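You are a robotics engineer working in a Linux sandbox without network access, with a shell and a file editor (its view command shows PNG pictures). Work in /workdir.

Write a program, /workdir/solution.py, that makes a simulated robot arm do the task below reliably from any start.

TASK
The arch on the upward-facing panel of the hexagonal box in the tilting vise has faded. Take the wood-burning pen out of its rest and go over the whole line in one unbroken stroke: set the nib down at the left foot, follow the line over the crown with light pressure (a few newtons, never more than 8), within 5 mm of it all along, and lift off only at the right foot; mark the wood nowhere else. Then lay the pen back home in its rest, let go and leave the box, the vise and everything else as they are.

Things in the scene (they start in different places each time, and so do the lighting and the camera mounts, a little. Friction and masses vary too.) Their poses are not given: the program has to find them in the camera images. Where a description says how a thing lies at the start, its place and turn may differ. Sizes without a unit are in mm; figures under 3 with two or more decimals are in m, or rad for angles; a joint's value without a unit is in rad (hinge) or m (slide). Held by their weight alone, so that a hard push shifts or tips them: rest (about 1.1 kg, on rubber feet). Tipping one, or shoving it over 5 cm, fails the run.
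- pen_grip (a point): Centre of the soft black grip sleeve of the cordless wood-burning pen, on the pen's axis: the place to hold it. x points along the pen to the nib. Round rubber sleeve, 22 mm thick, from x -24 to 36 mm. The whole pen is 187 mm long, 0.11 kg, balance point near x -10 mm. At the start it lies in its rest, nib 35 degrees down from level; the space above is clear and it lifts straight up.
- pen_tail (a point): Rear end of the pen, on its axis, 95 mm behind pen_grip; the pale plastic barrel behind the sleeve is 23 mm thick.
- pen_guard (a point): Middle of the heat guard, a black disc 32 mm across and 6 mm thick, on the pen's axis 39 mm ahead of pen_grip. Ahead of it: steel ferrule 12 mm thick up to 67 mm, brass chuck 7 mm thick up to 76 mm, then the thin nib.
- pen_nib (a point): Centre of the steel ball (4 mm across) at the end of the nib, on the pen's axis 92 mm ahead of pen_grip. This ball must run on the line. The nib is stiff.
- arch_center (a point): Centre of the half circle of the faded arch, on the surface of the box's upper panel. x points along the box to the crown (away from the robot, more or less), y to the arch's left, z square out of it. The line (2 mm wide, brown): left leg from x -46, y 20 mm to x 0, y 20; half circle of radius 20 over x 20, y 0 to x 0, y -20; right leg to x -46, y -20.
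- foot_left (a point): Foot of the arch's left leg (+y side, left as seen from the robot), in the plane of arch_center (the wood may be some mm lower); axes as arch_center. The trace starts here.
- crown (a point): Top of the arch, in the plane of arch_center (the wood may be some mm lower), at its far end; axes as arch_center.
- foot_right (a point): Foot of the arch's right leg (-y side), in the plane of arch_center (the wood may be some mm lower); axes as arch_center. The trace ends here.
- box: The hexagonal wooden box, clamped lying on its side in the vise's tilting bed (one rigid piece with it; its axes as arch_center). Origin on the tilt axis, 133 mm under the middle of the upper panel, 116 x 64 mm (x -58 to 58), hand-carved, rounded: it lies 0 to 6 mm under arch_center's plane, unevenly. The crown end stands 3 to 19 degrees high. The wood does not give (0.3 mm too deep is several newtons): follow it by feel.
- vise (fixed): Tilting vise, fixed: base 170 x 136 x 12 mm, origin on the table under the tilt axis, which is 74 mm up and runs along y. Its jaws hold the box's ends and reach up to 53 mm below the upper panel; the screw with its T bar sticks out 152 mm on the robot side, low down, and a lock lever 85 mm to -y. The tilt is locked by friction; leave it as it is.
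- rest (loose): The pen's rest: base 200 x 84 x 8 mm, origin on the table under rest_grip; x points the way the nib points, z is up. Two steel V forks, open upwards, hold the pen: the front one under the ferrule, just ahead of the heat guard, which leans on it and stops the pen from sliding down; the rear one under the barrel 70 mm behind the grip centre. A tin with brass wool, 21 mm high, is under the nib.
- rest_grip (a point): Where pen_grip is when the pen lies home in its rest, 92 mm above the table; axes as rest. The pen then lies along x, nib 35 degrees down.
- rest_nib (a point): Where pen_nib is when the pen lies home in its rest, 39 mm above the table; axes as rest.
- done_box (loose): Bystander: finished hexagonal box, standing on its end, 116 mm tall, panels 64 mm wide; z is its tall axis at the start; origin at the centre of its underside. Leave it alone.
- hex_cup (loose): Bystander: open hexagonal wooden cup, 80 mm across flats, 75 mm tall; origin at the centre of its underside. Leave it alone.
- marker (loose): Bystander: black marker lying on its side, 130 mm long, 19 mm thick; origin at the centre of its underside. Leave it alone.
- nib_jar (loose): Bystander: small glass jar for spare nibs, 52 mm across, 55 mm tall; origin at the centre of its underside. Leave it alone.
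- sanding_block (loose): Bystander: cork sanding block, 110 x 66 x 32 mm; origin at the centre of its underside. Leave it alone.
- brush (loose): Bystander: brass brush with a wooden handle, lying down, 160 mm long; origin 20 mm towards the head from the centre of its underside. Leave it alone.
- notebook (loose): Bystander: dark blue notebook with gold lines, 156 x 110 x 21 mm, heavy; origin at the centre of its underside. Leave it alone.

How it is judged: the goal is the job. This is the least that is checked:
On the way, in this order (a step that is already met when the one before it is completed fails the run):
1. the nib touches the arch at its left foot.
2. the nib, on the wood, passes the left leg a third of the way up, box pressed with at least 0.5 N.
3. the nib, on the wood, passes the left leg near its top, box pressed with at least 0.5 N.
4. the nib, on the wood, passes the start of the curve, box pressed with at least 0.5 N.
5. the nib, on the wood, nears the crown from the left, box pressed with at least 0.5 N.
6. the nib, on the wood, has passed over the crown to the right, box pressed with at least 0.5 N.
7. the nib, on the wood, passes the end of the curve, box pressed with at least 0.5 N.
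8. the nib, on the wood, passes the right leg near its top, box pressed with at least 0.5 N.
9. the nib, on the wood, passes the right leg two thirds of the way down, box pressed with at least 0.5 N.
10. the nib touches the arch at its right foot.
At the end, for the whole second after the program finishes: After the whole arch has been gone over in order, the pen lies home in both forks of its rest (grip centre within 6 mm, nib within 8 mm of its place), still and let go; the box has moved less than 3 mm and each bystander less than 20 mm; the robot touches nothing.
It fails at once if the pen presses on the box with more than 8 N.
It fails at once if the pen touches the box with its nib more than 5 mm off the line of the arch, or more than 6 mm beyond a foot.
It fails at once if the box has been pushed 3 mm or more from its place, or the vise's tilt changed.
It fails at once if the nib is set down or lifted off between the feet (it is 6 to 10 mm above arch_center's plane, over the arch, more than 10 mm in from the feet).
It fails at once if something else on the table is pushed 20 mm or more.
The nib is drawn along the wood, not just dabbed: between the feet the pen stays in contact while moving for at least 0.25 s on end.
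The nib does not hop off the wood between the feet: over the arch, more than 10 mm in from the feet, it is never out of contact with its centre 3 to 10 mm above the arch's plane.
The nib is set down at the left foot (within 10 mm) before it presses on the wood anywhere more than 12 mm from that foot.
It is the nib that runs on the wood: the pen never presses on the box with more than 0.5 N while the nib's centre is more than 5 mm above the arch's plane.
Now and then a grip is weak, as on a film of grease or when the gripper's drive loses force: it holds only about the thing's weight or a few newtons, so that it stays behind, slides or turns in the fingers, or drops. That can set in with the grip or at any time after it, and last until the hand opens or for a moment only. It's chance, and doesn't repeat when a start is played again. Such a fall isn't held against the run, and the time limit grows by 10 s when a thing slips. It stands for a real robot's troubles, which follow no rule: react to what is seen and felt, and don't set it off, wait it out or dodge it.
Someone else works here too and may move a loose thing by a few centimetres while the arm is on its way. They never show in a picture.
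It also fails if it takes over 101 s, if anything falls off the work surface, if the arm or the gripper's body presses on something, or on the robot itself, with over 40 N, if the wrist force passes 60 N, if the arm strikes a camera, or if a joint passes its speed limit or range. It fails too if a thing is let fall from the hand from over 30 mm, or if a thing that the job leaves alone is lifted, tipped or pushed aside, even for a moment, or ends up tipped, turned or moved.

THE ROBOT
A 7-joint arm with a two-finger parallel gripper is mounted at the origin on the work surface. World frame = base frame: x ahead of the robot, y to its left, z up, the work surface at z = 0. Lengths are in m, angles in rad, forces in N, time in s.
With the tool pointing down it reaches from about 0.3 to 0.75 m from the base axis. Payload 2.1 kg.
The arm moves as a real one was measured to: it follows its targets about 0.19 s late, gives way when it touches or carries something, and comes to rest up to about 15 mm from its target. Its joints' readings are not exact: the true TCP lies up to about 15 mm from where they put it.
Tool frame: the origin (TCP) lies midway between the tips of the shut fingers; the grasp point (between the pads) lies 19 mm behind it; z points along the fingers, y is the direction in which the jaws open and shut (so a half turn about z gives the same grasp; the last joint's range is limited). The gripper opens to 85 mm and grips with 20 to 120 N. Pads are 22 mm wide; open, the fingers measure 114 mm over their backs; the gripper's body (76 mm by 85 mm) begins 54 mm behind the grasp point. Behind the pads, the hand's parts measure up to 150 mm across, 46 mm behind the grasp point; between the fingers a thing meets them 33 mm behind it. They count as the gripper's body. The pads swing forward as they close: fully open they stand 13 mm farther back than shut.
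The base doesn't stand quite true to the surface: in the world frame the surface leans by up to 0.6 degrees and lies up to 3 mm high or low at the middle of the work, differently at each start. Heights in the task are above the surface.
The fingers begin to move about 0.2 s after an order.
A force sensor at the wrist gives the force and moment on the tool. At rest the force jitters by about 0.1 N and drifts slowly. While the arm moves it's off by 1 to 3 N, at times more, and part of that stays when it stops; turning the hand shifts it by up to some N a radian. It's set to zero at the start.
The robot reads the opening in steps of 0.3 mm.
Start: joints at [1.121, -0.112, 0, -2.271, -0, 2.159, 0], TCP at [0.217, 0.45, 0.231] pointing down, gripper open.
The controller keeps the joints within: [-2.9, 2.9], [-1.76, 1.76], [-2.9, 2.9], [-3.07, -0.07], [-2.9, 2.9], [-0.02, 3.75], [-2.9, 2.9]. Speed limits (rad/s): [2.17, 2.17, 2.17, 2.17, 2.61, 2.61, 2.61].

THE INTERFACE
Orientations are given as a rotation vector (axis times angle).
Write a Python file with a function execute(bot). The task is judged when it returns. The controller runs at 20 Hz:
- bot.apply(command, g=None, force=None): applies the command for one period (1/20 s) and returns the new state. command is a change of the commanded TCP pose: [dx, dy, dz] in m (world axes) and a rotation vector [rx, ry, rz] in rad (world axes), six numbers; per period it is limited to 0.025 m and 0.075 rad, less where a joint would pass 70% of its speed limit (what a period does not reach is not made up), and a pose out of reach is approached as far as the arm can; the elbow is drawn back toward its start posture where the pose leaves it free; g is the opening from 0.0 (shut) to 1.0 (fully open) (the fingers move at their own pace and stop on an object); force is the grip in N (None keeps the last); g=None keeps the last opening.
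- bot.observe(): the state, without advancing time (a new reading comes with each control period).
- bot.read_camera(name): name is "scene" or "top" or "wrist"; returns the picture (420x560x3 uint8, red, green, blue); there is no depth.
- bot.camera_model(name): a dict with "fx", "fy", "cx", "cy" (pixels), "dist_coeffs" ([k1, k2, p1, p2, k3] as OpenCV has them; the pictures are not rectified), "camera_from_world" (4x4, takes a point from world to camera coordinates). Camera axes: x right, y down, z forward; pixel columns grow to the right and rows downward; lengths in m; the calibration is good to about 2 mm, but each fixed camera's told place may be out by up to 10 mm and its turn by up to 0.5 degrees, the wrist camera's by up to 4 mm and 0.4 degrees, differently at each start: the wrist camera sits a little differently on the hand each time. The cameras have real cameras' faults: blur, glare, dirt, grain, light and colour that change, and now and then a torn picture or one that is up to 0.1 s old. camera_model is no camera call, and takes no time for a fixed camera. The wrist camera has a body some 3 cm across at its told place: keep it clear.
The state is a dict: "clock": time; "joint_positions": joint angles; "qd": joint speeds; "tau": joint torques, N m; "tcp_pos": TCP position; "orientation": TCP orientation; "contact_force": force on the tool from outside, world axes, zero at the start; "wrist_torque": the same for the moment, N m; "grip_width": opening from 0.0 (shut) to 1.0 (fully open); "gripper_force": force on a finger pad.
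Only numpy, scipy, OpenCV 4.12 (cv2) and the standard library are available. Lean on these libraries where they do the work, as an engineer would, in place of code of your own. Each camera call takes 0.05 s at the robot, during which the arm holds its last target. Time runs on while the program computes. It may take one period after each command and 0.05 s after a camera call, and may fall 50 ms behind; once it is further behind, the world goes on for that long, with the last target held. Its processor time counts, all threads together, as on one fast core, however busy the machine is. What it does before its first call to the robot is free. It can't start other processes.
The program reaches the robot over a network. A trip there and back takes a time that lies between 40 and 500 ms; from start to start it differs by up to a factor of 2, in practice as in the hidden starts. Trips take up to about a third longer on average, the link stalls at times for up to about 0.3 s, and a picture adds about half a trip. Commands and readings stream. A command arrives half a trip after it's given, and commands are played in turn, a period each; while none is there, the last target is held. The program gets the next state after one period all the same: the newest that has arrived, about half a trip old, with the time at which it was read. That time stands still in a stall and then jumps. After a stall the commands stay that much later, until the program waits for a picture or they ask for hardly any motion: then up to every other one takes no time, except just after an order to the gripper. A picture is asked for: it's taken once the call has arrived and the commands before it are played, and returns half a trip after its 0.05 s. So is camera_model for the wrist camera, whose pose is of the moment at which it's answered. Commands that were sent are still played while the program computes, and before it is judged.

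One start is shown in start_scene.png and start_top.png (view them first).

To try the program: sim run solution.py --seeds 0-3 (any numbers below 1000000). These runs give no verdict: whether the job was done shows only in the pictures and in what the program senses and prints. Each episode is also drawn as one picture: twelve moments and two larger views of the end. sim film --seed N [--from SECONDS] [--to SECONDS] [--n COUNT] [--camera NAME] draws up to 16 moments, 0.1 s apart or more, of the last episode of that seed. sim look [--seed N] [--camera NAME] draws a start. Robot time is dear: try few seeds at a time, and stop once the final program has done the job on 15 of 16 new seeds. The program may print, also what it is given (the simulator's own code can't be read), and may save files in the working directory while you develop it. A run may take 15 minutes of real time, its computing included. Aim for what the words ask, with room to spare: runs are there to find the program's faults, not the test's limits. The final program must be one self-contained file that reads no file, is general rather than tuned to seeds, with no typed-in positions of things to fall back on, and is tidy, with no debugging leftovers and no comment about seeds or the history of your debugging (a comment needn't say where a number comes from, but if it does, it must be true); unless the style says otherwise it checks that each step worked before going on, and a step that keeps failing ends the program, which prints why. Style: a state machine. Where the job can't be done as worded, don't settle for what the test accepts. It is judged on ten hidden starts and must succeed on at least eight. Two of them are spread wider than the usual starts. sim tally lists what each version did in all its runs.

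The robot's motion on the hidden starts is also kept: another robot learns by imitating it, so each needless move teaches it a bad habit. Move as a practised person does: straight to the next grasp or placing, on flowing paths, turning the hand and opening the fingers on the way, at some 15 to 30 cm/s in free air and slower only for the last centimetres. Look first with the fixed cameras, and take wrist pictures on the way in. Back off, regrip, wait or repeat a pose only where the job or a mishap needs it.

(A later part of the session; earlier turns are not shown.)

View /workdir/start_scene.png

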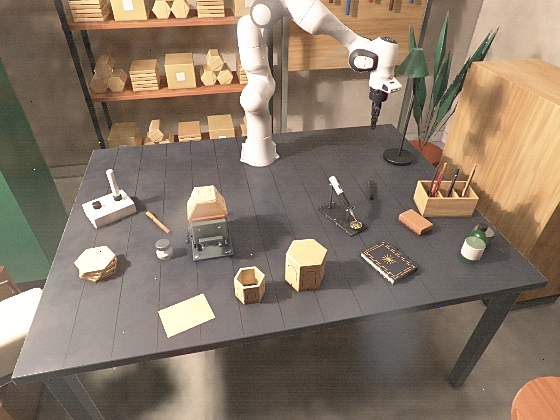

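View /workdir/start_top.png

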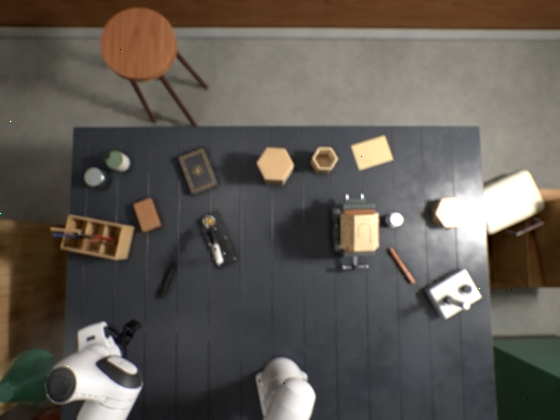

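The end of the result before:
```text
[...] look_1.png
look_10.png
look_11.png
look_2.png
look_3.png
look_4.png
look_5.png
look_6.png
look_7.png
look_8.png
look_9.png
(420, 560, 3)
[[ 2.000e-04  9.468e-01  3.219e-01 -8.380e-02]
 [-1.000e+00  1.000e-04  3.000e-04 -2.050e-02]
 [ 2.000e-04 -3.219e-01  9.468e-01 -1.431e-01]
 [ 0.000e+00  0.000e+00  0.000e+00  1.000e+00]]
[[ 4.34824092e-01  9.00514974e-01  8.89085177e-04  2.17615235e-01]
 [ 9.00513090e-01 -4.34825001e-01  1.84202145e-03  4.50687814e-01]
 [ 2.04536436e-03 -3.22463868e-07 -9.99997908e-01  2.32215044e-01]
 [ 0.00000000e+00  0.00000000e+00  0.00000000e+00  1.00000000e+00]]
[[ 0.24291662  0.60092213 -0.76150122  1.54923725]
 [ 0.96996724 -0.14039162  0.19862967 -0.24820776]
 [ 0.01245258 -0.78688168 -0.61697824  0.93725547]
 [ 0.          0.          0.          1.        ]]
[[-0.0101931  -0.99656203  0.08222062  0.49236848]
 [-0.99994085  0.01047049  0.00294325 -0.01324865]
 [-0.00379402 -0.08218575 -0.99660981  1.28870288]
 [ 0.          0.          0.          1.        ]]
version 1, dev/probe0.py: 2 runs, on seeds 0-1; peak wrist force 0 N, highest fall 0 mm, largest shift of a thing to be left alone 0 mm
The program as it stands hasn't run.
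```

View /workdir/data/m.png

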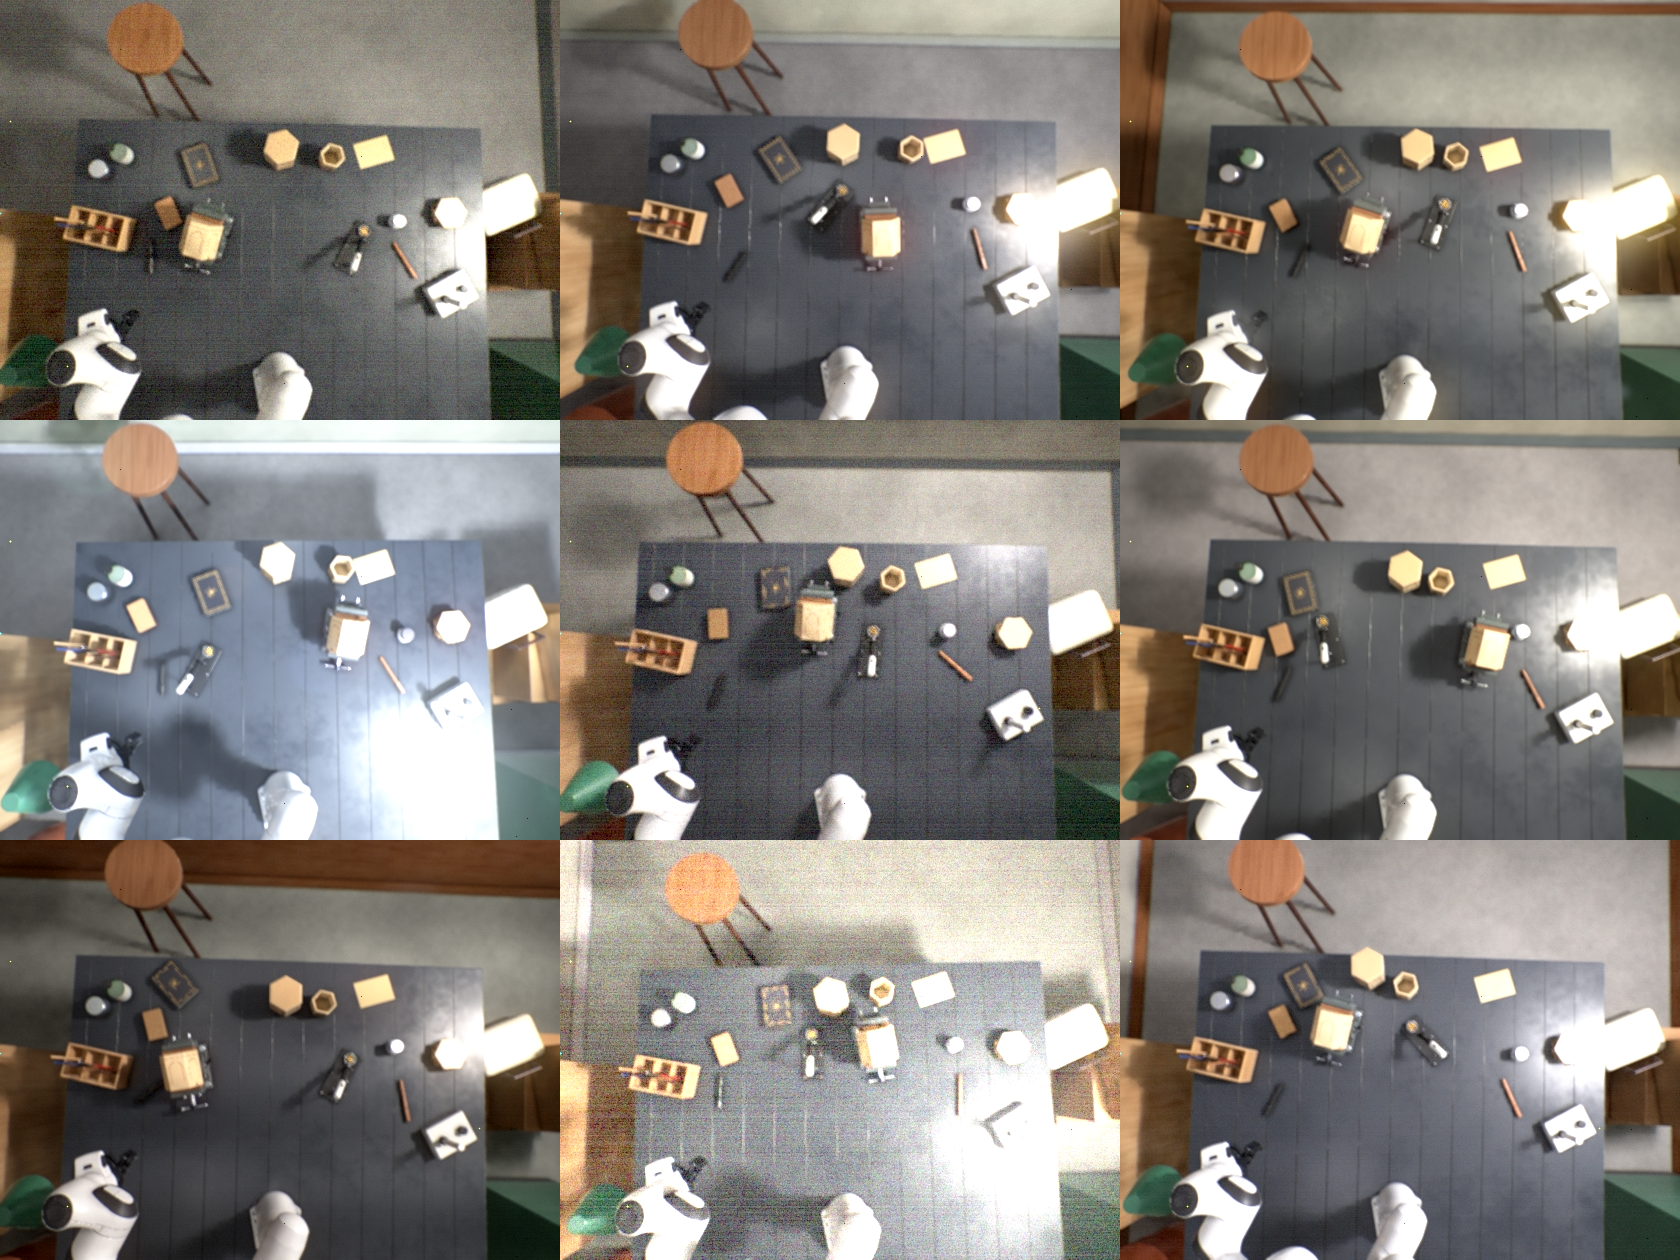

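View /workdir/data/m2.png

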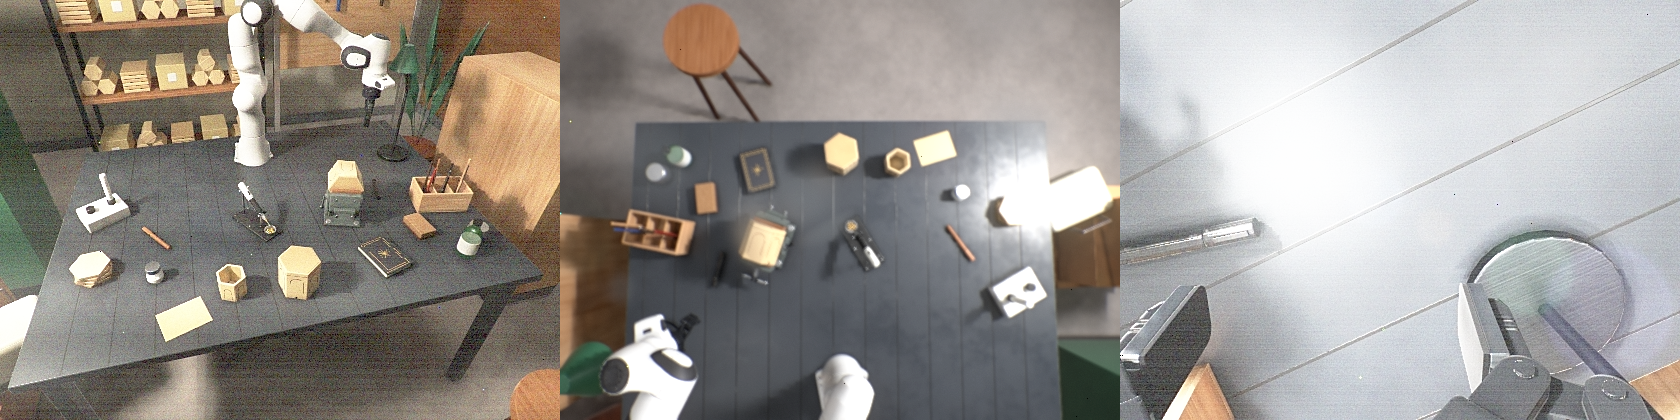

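```bash
cd /workdir; cat > dev/common.py <<'E'
import numpy as np, cv2, pickle
from scipy.spatial.transform import Rotation as Rot
def unproj(m,uv,z):
    K=np.array([[m['fx'],0,m['cx']],[0,m['fy'],m['cy']],[0,0,1]])
    n=cv2.undistortPoints(np.array(uv,float).reshape(-1,1,2),K,np.array(m['dist_coeffs'])).reshape(2)
    T=np.linalg.inv(m['camera_from_world']); d=T[:3,:3]@np.r_[n,1]
    return T[:3,3]+d*(z-T[2,3])/d[2]
def down(yaw,pitch=0): return Rot.from_euler('z',yaw)*Rot.from_euler('y',pitch)*Rot.from_euler('x',np.pi)
class A:
    def __init__(s,bot):
        s.b=bot; s.s=bot.observe(); s.p=s.s['tcp_pos'].copy(); s.R=Rot.from_rotvec(s.s['orientation']); s.log=[]; s.pics=[]; s.tag=''
    def step(s,p=None,R=None,g=None,f=None):
        p=s.p if p is None else np.array(p,float); R=s.R if R is None else R
        s.s=s.b.apply(np.r_[p-s.p,(R*s.R.inv()).as_rotvec()],g,f); s.p=p; s.R=R
        s.log.append(dict(s.s,cp=p.copy(),cr=R.as_rotvec(),tag=s.tag)); return s.s
    def move(s,p,R=None,T=2,lin=False):
        p0=s.p;R0=s.R;R=R0 if R is None else R; w=(R*R0.inv()).as_rotvec(); n=int(T*20)
        for i in range(1,n+1):
            u=i/n
            if not lin: u=u*u*(3-2*u)
            s.step(p0+(np.array(p)-p0)*u,Rot.from_rotvec(w*u)*R0)
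    def wait(s,T,g=None,f=None):
        for i in range(int(T*20)): s.step(g=g,f=f)
    def pic(s,n='wrist'):
        im=s.b.read_camera(n); s1=s.b.observe(); m=s.b.camera_model(n); s.pics.append(dict(im=im,m=m,s=s1,s2=s.b.observe(),n=n,tag=s.tag))
    def save(s,f): pickle.dump((s.log,s.pics),open(f,'wb'))
E
python3 -c "
import sys;sys.path.insert(0,'dev')
from common import *
d=pickle.load(open('data/p0_88226623.pkl','rb'))
m=d['top_m']
print(unproj(m,(201,243),.205),unproj(m,(312,260),.125),unproj(m,(292,226),.025))
cv2.imwrite('data/m.png',np.vstack([cv2.resize(d['top'][0][190:300,160:340,::-1],None,fx=6,fy=6,interpolation=cv2.INTER_CUBIC),cv2.resize(d['scene'][0][145:255,210:390,::-1],None,fx=6,fy=6,interpolation=cv2.INTER_CUBIC)]))
"
```

View /workdir/data/m.png

```text
[0.48799247 0.25237458 0.205     ] [ 0.42693847 -0.10348717  0.125     ] [ 0.54668933 -0.03956367  0.025     ]
```

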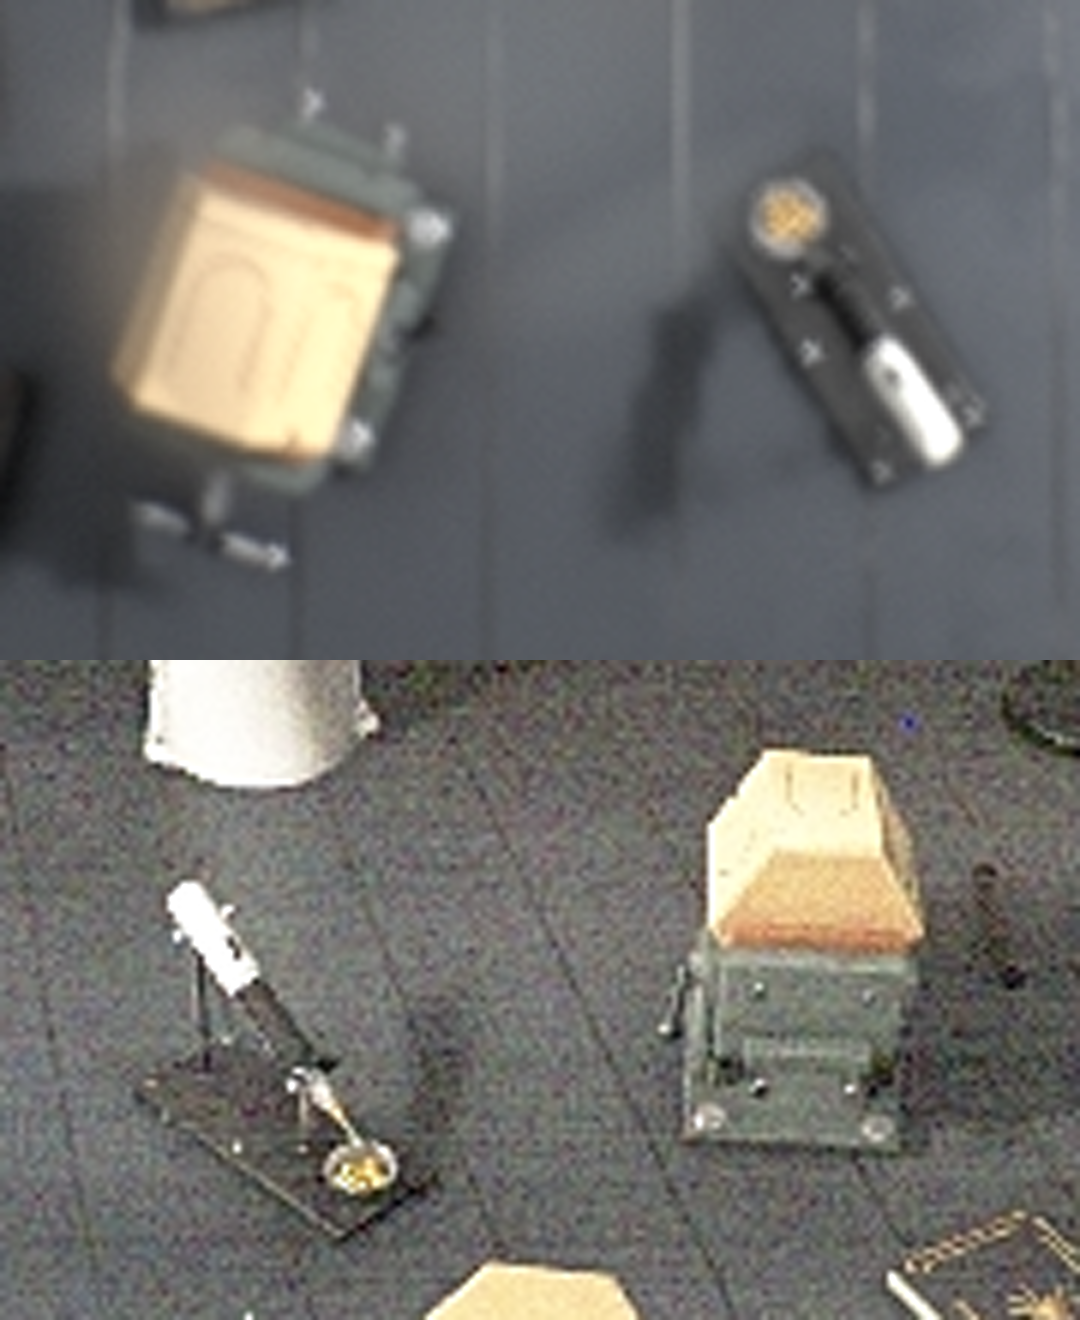

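```bash
cd /workdir; cat > dev/p1.py <<'E'
def execute(bot):
    a=A(bot); m=bot.camera_model('top')
    b=unproj(m,(307,248.7),.106); tin=unproj(m,(291.2,225.8),.021)
    yaw=np.arctan2(*(tin-b)[1::-1]); u=np.array([np.cos(yaw),np.sin(yaw),0]); g=b+u*.0197; g[2]=.092
    c=unproj(m,(196,243),.205); by=-0.3; bu=np.array([np.cos(by),np.sin(by),0]); bv=np.array([-bu[1],bu[0],0])
    print(g,yaw,c)
    Z=np.array([0,0,1.])
    a.tag='b0'; a.move(a.p+[.05,-.03,.1],T=1); a.move(c+Z*.12,down(by),2); a.wait(.5); a.pic()
    a.tag='b1'; a.move(c+Z*.05+bu*.02,down(by),1); a.wait(.5); a.pic()
    for i,d in enumerate([bu,-bv,-bu,bv,Z*.5,-Z*.5]):
        a.tag='slow%d'%i; a.move(a.p+d*.04,T=5,lin=True); a.wait(.6); a.pic()
    a.tag='b2'; a.move(c+Z*.06-bu*.04,down(by,-.25),1.5); a.wait(.5); a.pic()
    a.tag='b3'; a.move(c+Z*.06+bu*.04,down(by,.25),1.5); a.wait(.5); a.pic()
    a.tag='p0'; a.move(g+Z*.2,down(yaw),2.5); a.wait(.5); a.pic()
    a.tag='p1'; a.move(g+Z*.1,down(yaw),1); a.wait(.5); a.pic()
    a.tag='p2'; a.move(g+Z*.05,down(yaw),1); a.wait(.5); a.pic()
    a.tag='p3'; a.move(g-Z*.015,down(yaw),1.5); a.wait(.5); 
    a.move(a.p+(g-Z*.015-a.s['tcp_pos']),T=.7); a.wait(.5); a.pic()
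    a.tag='grip'; a.wait(1.5,g=0,f=80); a.pic()
    a.tag='lift'; a.move(a.p+Z*.08,T=1.5); a.wait(.5); a.pic(); a.pic('scene');a.pic('top')
    a.save('data/p1.pkl')
E
cat dev/common.py dev/p1.py > dev/probe1.py; time sim run dev/probe1.py --seeds 0; python3 -c "
import sys;sys.path.insert(0,'dev')
from common import *
L,P=pickle.load(open('data/p1.pkl','rb'))
I=[P[i]['im'][:,:,::-1] for i in (0,1,8,10,11,12,13,14,15,16,17,9)]
cv2.imwrite('data/m.png',np.vstack([np.hstack(I[i*3:i*3+3]) for i in range(4)]))
"
```

View /workdir/data/m.png

```text
seed 0: ran (64.04 s)
  peaks (forces smoothed over 0.04 s; joint_speed as a share of its limit): {'wrist_N': 4.39, 'joint_speed': 0.3}
  printed:
    [ 0.48135746 -0.0779968   0.092     ] 0.5572556080350854 [0.48812236 0.2682894  0.205     ]
seed 0 drawn, picture: /workdir/pics/film_3_0.png
1 run

real	2m6.816s
user	0m0.043s
sys	0m0.005s
```

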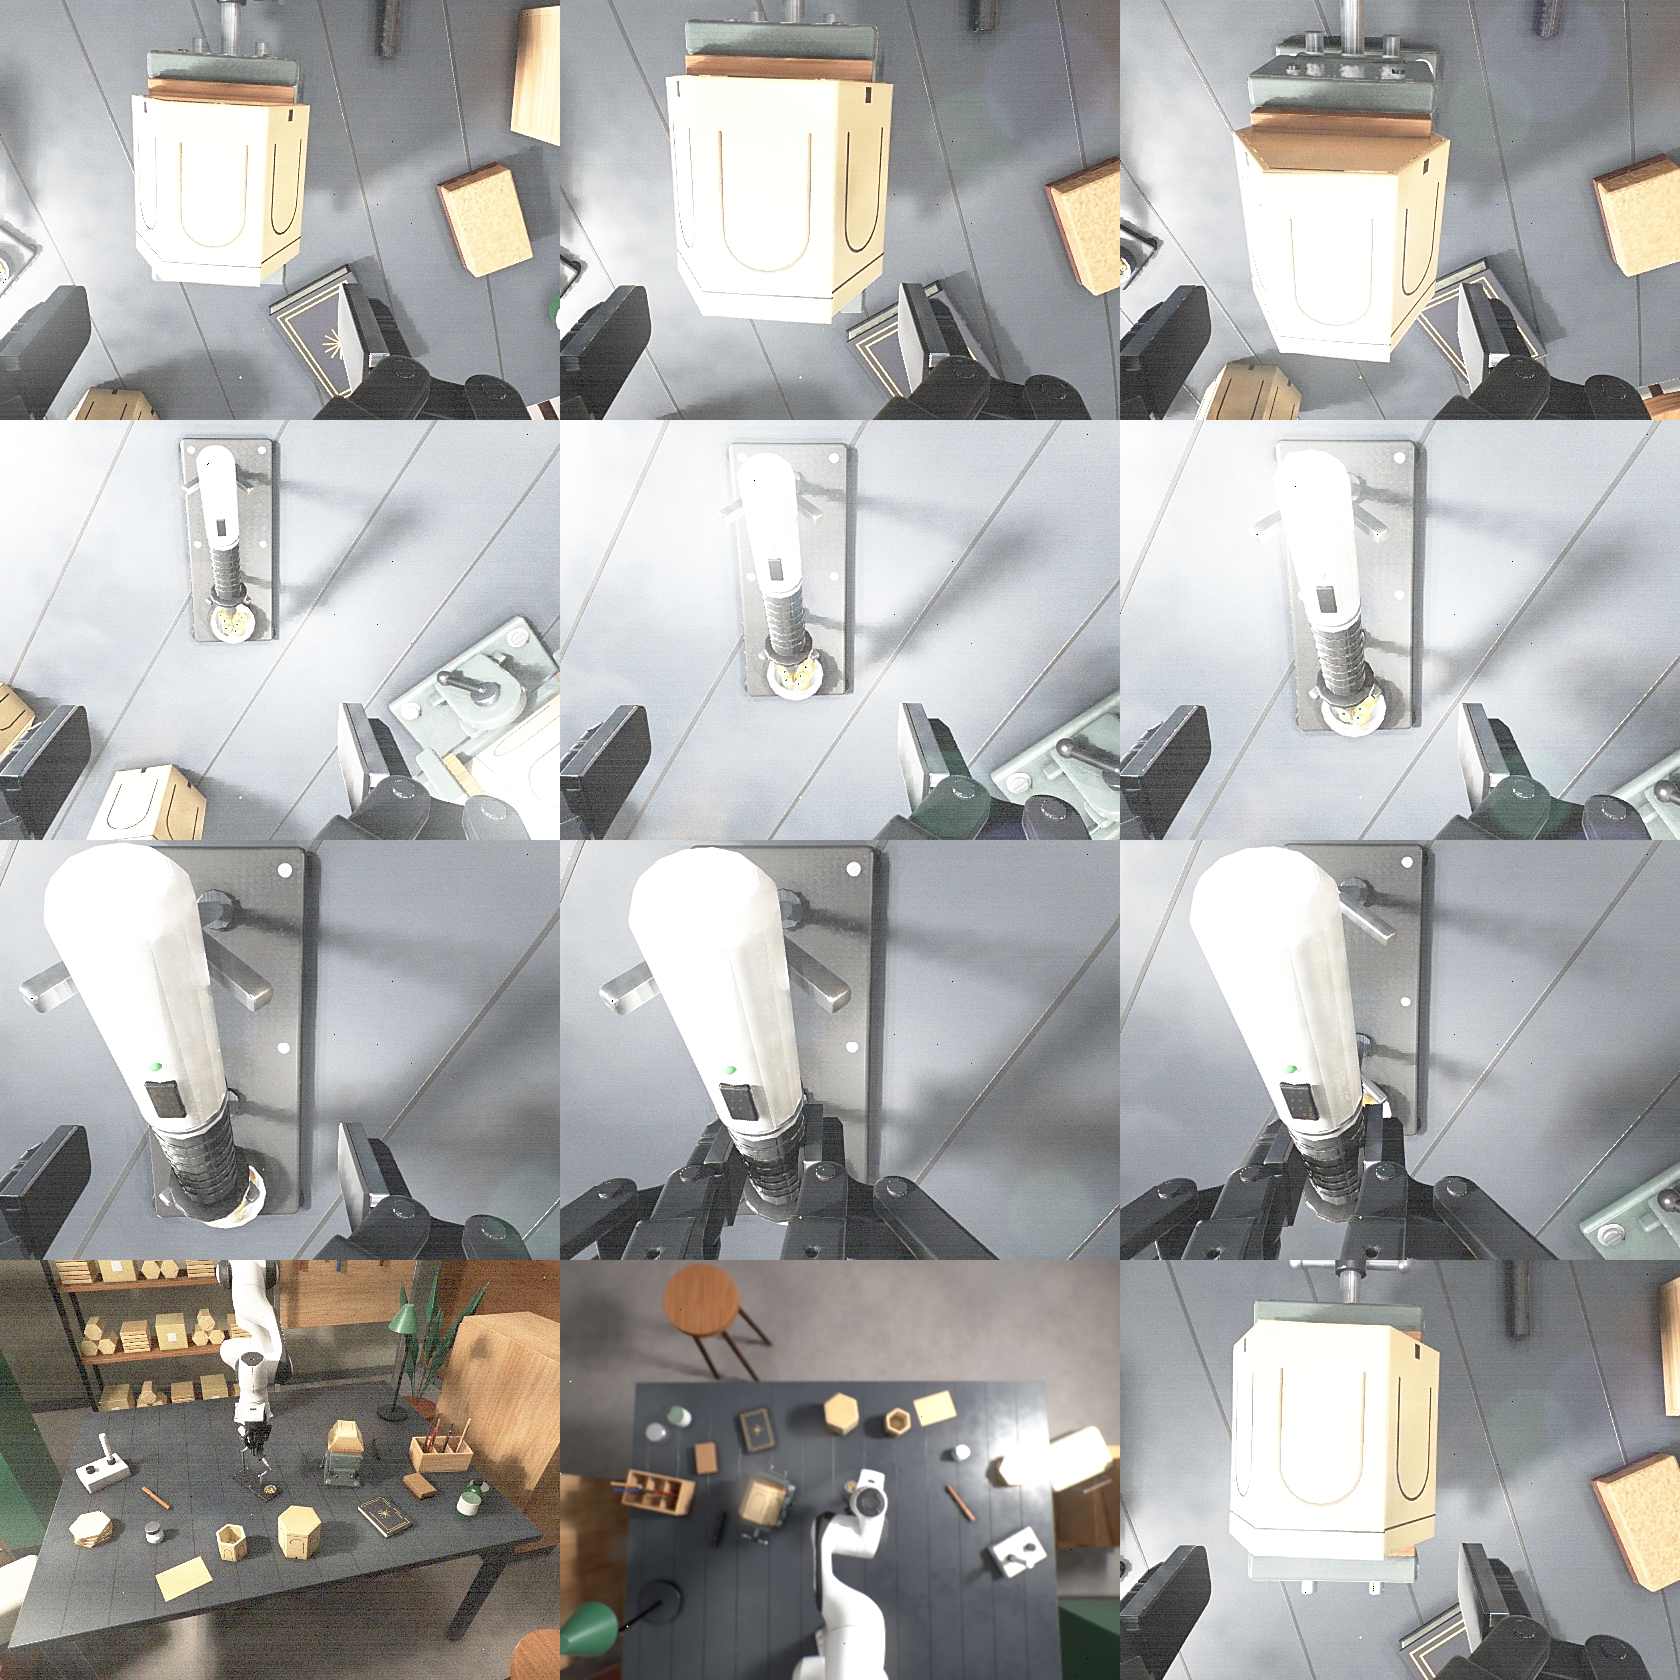

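```bash
cd /workdir; cat > dev/plot.py <<'E'
import numpy as np, cv2
COL=[(0,0,220),(0,160,0),(220,0,0),(0,0,0),(200,0,200),(0,160,200),(150,150,0)]
def plot(t,rows,f='data/m.png',W=1700,H=220):
    out=[]
    for name,Y in rows:
        Y=np.array(Y,float).reshape(len(t),-1); im=np.full((H,W,3),255,np.uint8)
        lo,hi=np.nanmin(Y),np.nanmax(Y); hi+=1e-9; 
        st=10**np.floor(np.log10((hi-lo)/2)); st*= 1 if (hi-lo)/st<8 else 2
        y=lambda v:H-8-(v-lo)/(hi-lo)*(H-16); x=lambda v:50+(v-t[0])/(t[-1]-t[0])*(W-55)
        for v in np.arange(np.ceil(lo/st)*st,hi,st):
            cv2.line(im,(50,int(y(v))),(W,int(y(v))),(220,220,220)); cv2.putText(im,'%.4g'%round(v,6),(0,int(y(v))+4),0,.4,(0,0,0))
        for v in np.arange(np.ceil(t[0]),t[-1],1 if t[-1]-t[0]<45 else 2):
            cv2.line(im,(int(x(v)),0),(int(x(v)),H),(220,220,220)); cv2.putText(im,'%d'%v,(int(x(v)),H-2),0,.35,(0,0,0))
        for k in range(Y.shape[1]):
            ok=np.isfinite(Y[:,k]); cv2.polylines(im,[(np.c_[x(np.array(t)),y(Y[:,k])][ok]*8).astype(np.int32)],False,COL[k],1,cv2.LINE_AA,3)
        cv2.putText(im,name,(60,15),0,.5,(0,0,0)); im[-1]=0; out.append(im)
    cv2.imwrite(f,np.vstack(out))
E
python3 -c "
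import sys;sys.path.insert(0,'dev')
from common import *;from plot import *
L,P=pickle.load(open('data/p1.pkl','rb'))
g=lambda k:np.array([l[k] for l in L])
t=g('clock')
e=(g('cp')-g('tcp_pos'))*1e3
er=np.degrees((Rot.from_rotvec(g('cr'))*Rot.from_rotvec(g('orientation')).inv()).as_rotvec())
plot(t,[('pos',g('tcp_pos')),('err',np.clip(e,-15,15)),('rot',np.clip(er,-3,3)),('F',g('contact_force')),('M',g('wrist_torque')),('qd',np.clip(g('qd'),-.05,.05)),('grip',np.c_[g('grip_width')*85,g('gripper_force')])])
for p in P: print(p['tag'],p['s']['clock'],p['s2']['clock'],p['s']['tcp_pos'],(p['s2']['tcp_pos']-p['s']['tcp_pos'])*1e3)
print(L[-1])
"
```

View /workdir/data/m.png

View /workdir/pics/film_3_0.png

```text
b0 3.7083 3.8583 [0.48932659 0.26640874 0.32388038] [ 0.10842208 -0.22784207  0.01139286]
b1 5.625 5.7583 [0.50676309 0.25836981 0.25724374] [ 0.01948794 -0.0366541  -0.00578981]
slow0 11.6583 11.7917 [0.54262413 0.24652446 0.25585268] [ 0.01146639 -0.02594944 -0.00090741]
slow1 17.675 17.8083 [0.53848507 0.2120614  0.25432415] [ 0.00445536 -0.00848981 -0.00073239]
slow2 23.6833 23.8583 [0.50007418 0.21978714 0.2548317 ] [-0.00695171 -0.01614141 -0.02523817]
slow3 29.7167 29.85 [0.50482069 0.25467999 0.25598141] [0.01946713 0.01041782 0.03343726]
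slow4 35.7417 35.8833 [0.51218    0.25979239 0.27148347] [0.0006656  0.00553839 0.00455003]
slow5 41.7583 41.9 [0.50811076 0.25777291 0.25896279] [ 0.00072293 -0.01182413 -0.00654007]
b2 44.2417 44.3833 [0.45245426 0.27931514 0.26470836] [ 0.00796481 -0.01862321 -0.00018003]
b3 46.7167 46.875 [0.5278789  0.25249295 0.26345713] [ 0.0708988  -0.14852924  0.04089737]
p0 50.1417 50.275 [ 0.48411907 -0.07633651  0.29271129] [-0.06804164 -0.28761421  0.03244017]
p1 52.1583 52.2833 [ 0.48008085 -0.07957101  0.19383952] [-0.00950588 -0.07584788  0.01077795]
p2 54.0583 54.2167 [ 0.48024843 -0.08006803  0.14532224] [-0.01474552 -0.03691094 -0.00774306]
p3 57.6917 57.8417 [ 0.48120239 -0.07793388  0.07767218] [-0.00161127  0.00649986 -0.00344091]
grip 59.6083 59.7417 [ 0.48298216 -0.08055845  0.07803257] [-0.0001682   0.00964398 -0.00019422]
lift 62.0167 62.15 [ 0.48611651 -0.07837682  0.14787161] [ 0.0002902   0.00270215 -0.0025736 ]
lift 62.425 62.425 [ 0.48611399 -0.07837078  0.14786668] [0. 0. 0.]
lift 62.675 62.675 [ 0.48612303 -0.07836833  0.14787698] [0. 0. 0.]
{'clock': 61.7083, 'joint_positions': array([-0.1375794 , -0.01661143, -0.01749382, -2.40402536, -0.01922888,
        2.40221447, -0.697437  ]), 'qd': array([-0.0016584 , -0.00185911,  0.00207136, -0.00171866,  0.00048227,
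       -0.00301088, -0.00048569]), 'tau': array([ -0.86572394, -28.27481901,   0.30859824,  20.86496747,
         1.1963239 ,   1.49013264,  -0.19583421]), 'tcp_pos': array([ 0.4861773 , -0.07835927,  0.1478883 ]), 'orientation': array([3.00367954, 0.85799441, 0.01279996]), 'contact_force': array([ 0.86592032, -0.25604045, -1.18960047]), 'wrist_torque': array([ 0.00790209,  0.05207456, -0.00372003]), 'gripper_force': 78.41148018836975, 'grip_width': 0.23272833723653394, 'cp': array([ 0.48220907, -0.07621549,  0.15326313]), 'cr': array([3.02043320e+00, 8.64053064e-01, 5.29079909e-17]), 'tag': 'lift'}
```

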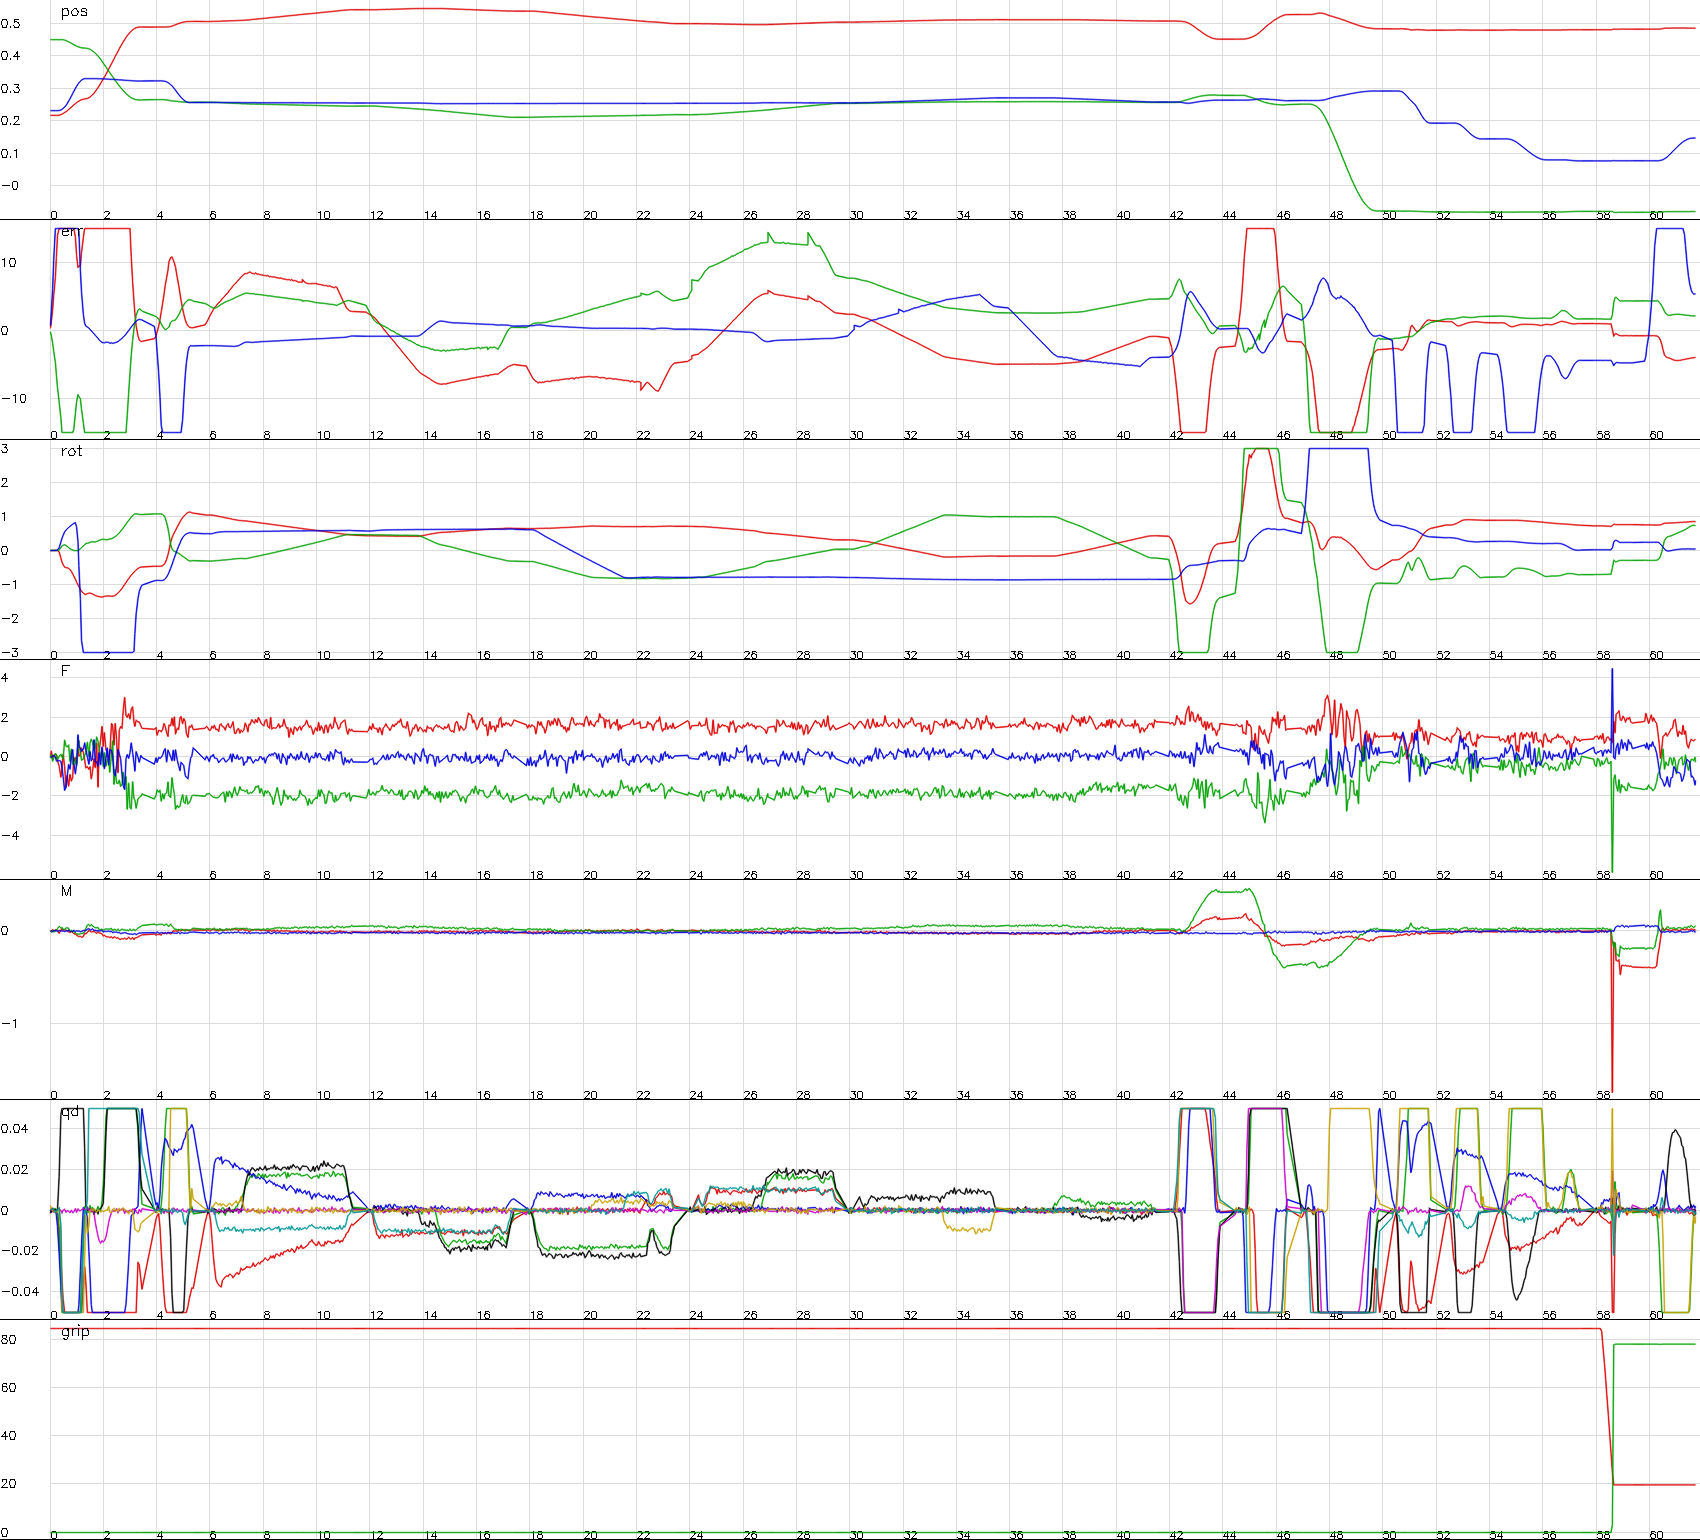

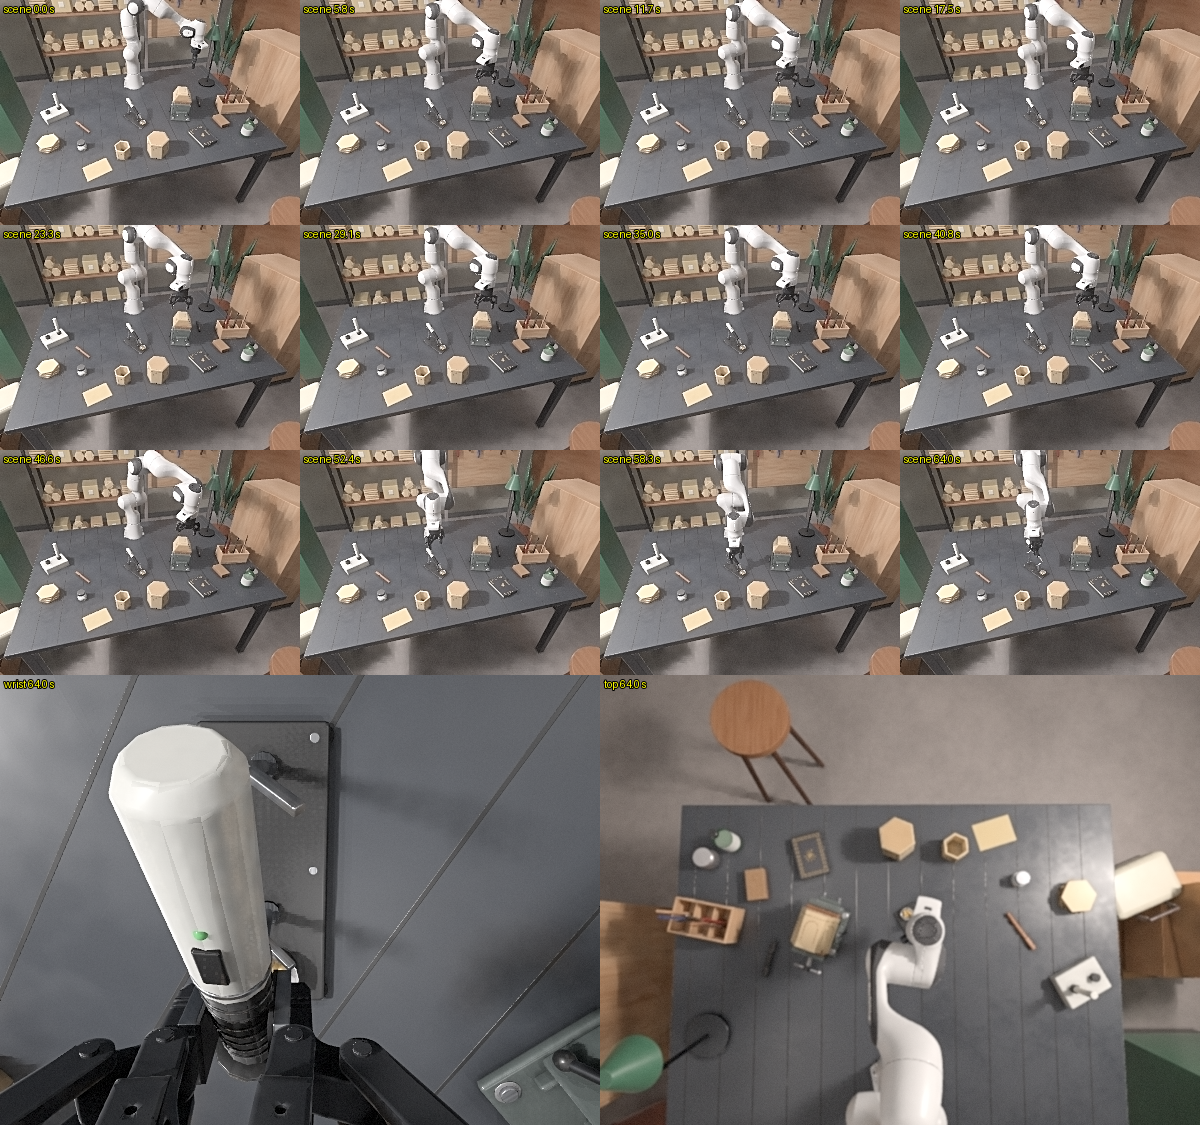

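```bash
cd /workdir; cat > dev/kin.py <<'E'
import numpy as np
from scipy.spatial.transform import Rotation as Rot
DH=[(0,.333,0),(0,0,-np.pi/2),(0,.316,np.pi/2),(.0825,0,np.pi/2),(-.0825,.384,-np.pi/2),(0,0,np.pi/2),(.088,0,np.pi/2)]
def frames(q):
    T=np.eye(4);F=[]
    for (a,d,al),t in zip(DH,q):
        ca,sa,c,s=np.cos(al),np.sin(al),np.cos(t),np.sin(t)
        T=T@np.array([[c,-s,0,a],[s*ca,c*ca,-sa,-d*sa],[s*sa,c*sa,ca,d*ca],[0,0,0,1]]);F.append(T)
    return F
def jac(F,p):
    z=np.array([f[:3,2] for f in F]);o=np.array([f[:3,3] for f in F])
    return np.vstack([np.cross(z,p-o).T,z.T])
E
python3 -c "
import sys;sys.path.insert(0,'dev')
from common import *;from plot import *;from kin import *
np.set_printoptions(precision=4,suppress=True,linewidth=150)
L,P=pickle.load(open('data/p1.pkl','rb'))
for l in L[::300]:
    T=np.eye(4);T[:3,:3]=Rot.from_rotvec(l['orientation']).as_matrix();T[:3,3]=l['tcp_pos']
    print((np.linalg.inv(frames(l['joint_positions'])[-1])@T)[:3].ravel())
for p in P[:16:3]:
    l=p['s2'];T=np.eye(4);T[:3,:3]=Rot.from_rotvec(l['orientation']).as_matrix();T[:3,3]=l['tcp_pos']
    print(np.linalg.inv(p['m']['camera_from_world']@T)[:3].ravel())
g=lambda k:np.array([l[k] for l in L])
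t=g('clock');k=(t>5.5)&(t<42)
q=g('joint_positions')
plot(t[k],[('tau,qd*30 %d'%(j+1),np.c_[g('tau')[k,j]-g('tau')[k,j].mean(),g('qd')[k,j]*30]) for j in range(7)]+[('q3',q[k,2])],H=190)
"
```

View /workdir/data/m.png

```text
[ 1.     -0.      0.      0.     -0.      1.     -0.     -0.     -0.      0.      1.      0.2804]
[ 1.     -0.     -0.     -0.      0.      1.     -0.     -0.      0.      0.      1.      0.2804]
[ 1.      0.     -0.     -0.      0.      1.     -0.     -0.      0.      0.      1.      0.2804]
[ 1.      0.      0.      0.     -0.      1.     -0.     -0.     -0.      0.      1.      0.2804]
[ 0.0002  0.9468  0.3219 -0.0838 -1.      0.0001  0.0003 -0.0205  0.0002 -0.3219  0.9468 -0.143 ]
[ 0.0002  0.9468  0.3219 -0.0838 -1.      0.0001  0.0003 -0.0205  0.0002 -0.3219  0.9468 -0.1431]
[ 0.0002  0.9468  0.3219 -0.0838 -1.      0.0001  0.0003 -0.0205  0.0002 -0.3219  0.9468 -0.1431]
[ 0.0002  0.9468  0.3219 -0.0838 -1.      0.0001  0.0003 -0.0205  0.0002 -0.3219  0.9468 -0.1431]
[ 0.0002  0.9468  0.3219 -0.0838 -1.      0.0001  0.0003 -0.0205  0.0002 -0.3219  0.9468 -0.1431]
[ 0.0002  0.9468  0.3219 -0.0838 -1.      0.0001  0.0003 -0.0205  0.0002 -0.3219  0.9468 -0.1431]
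```

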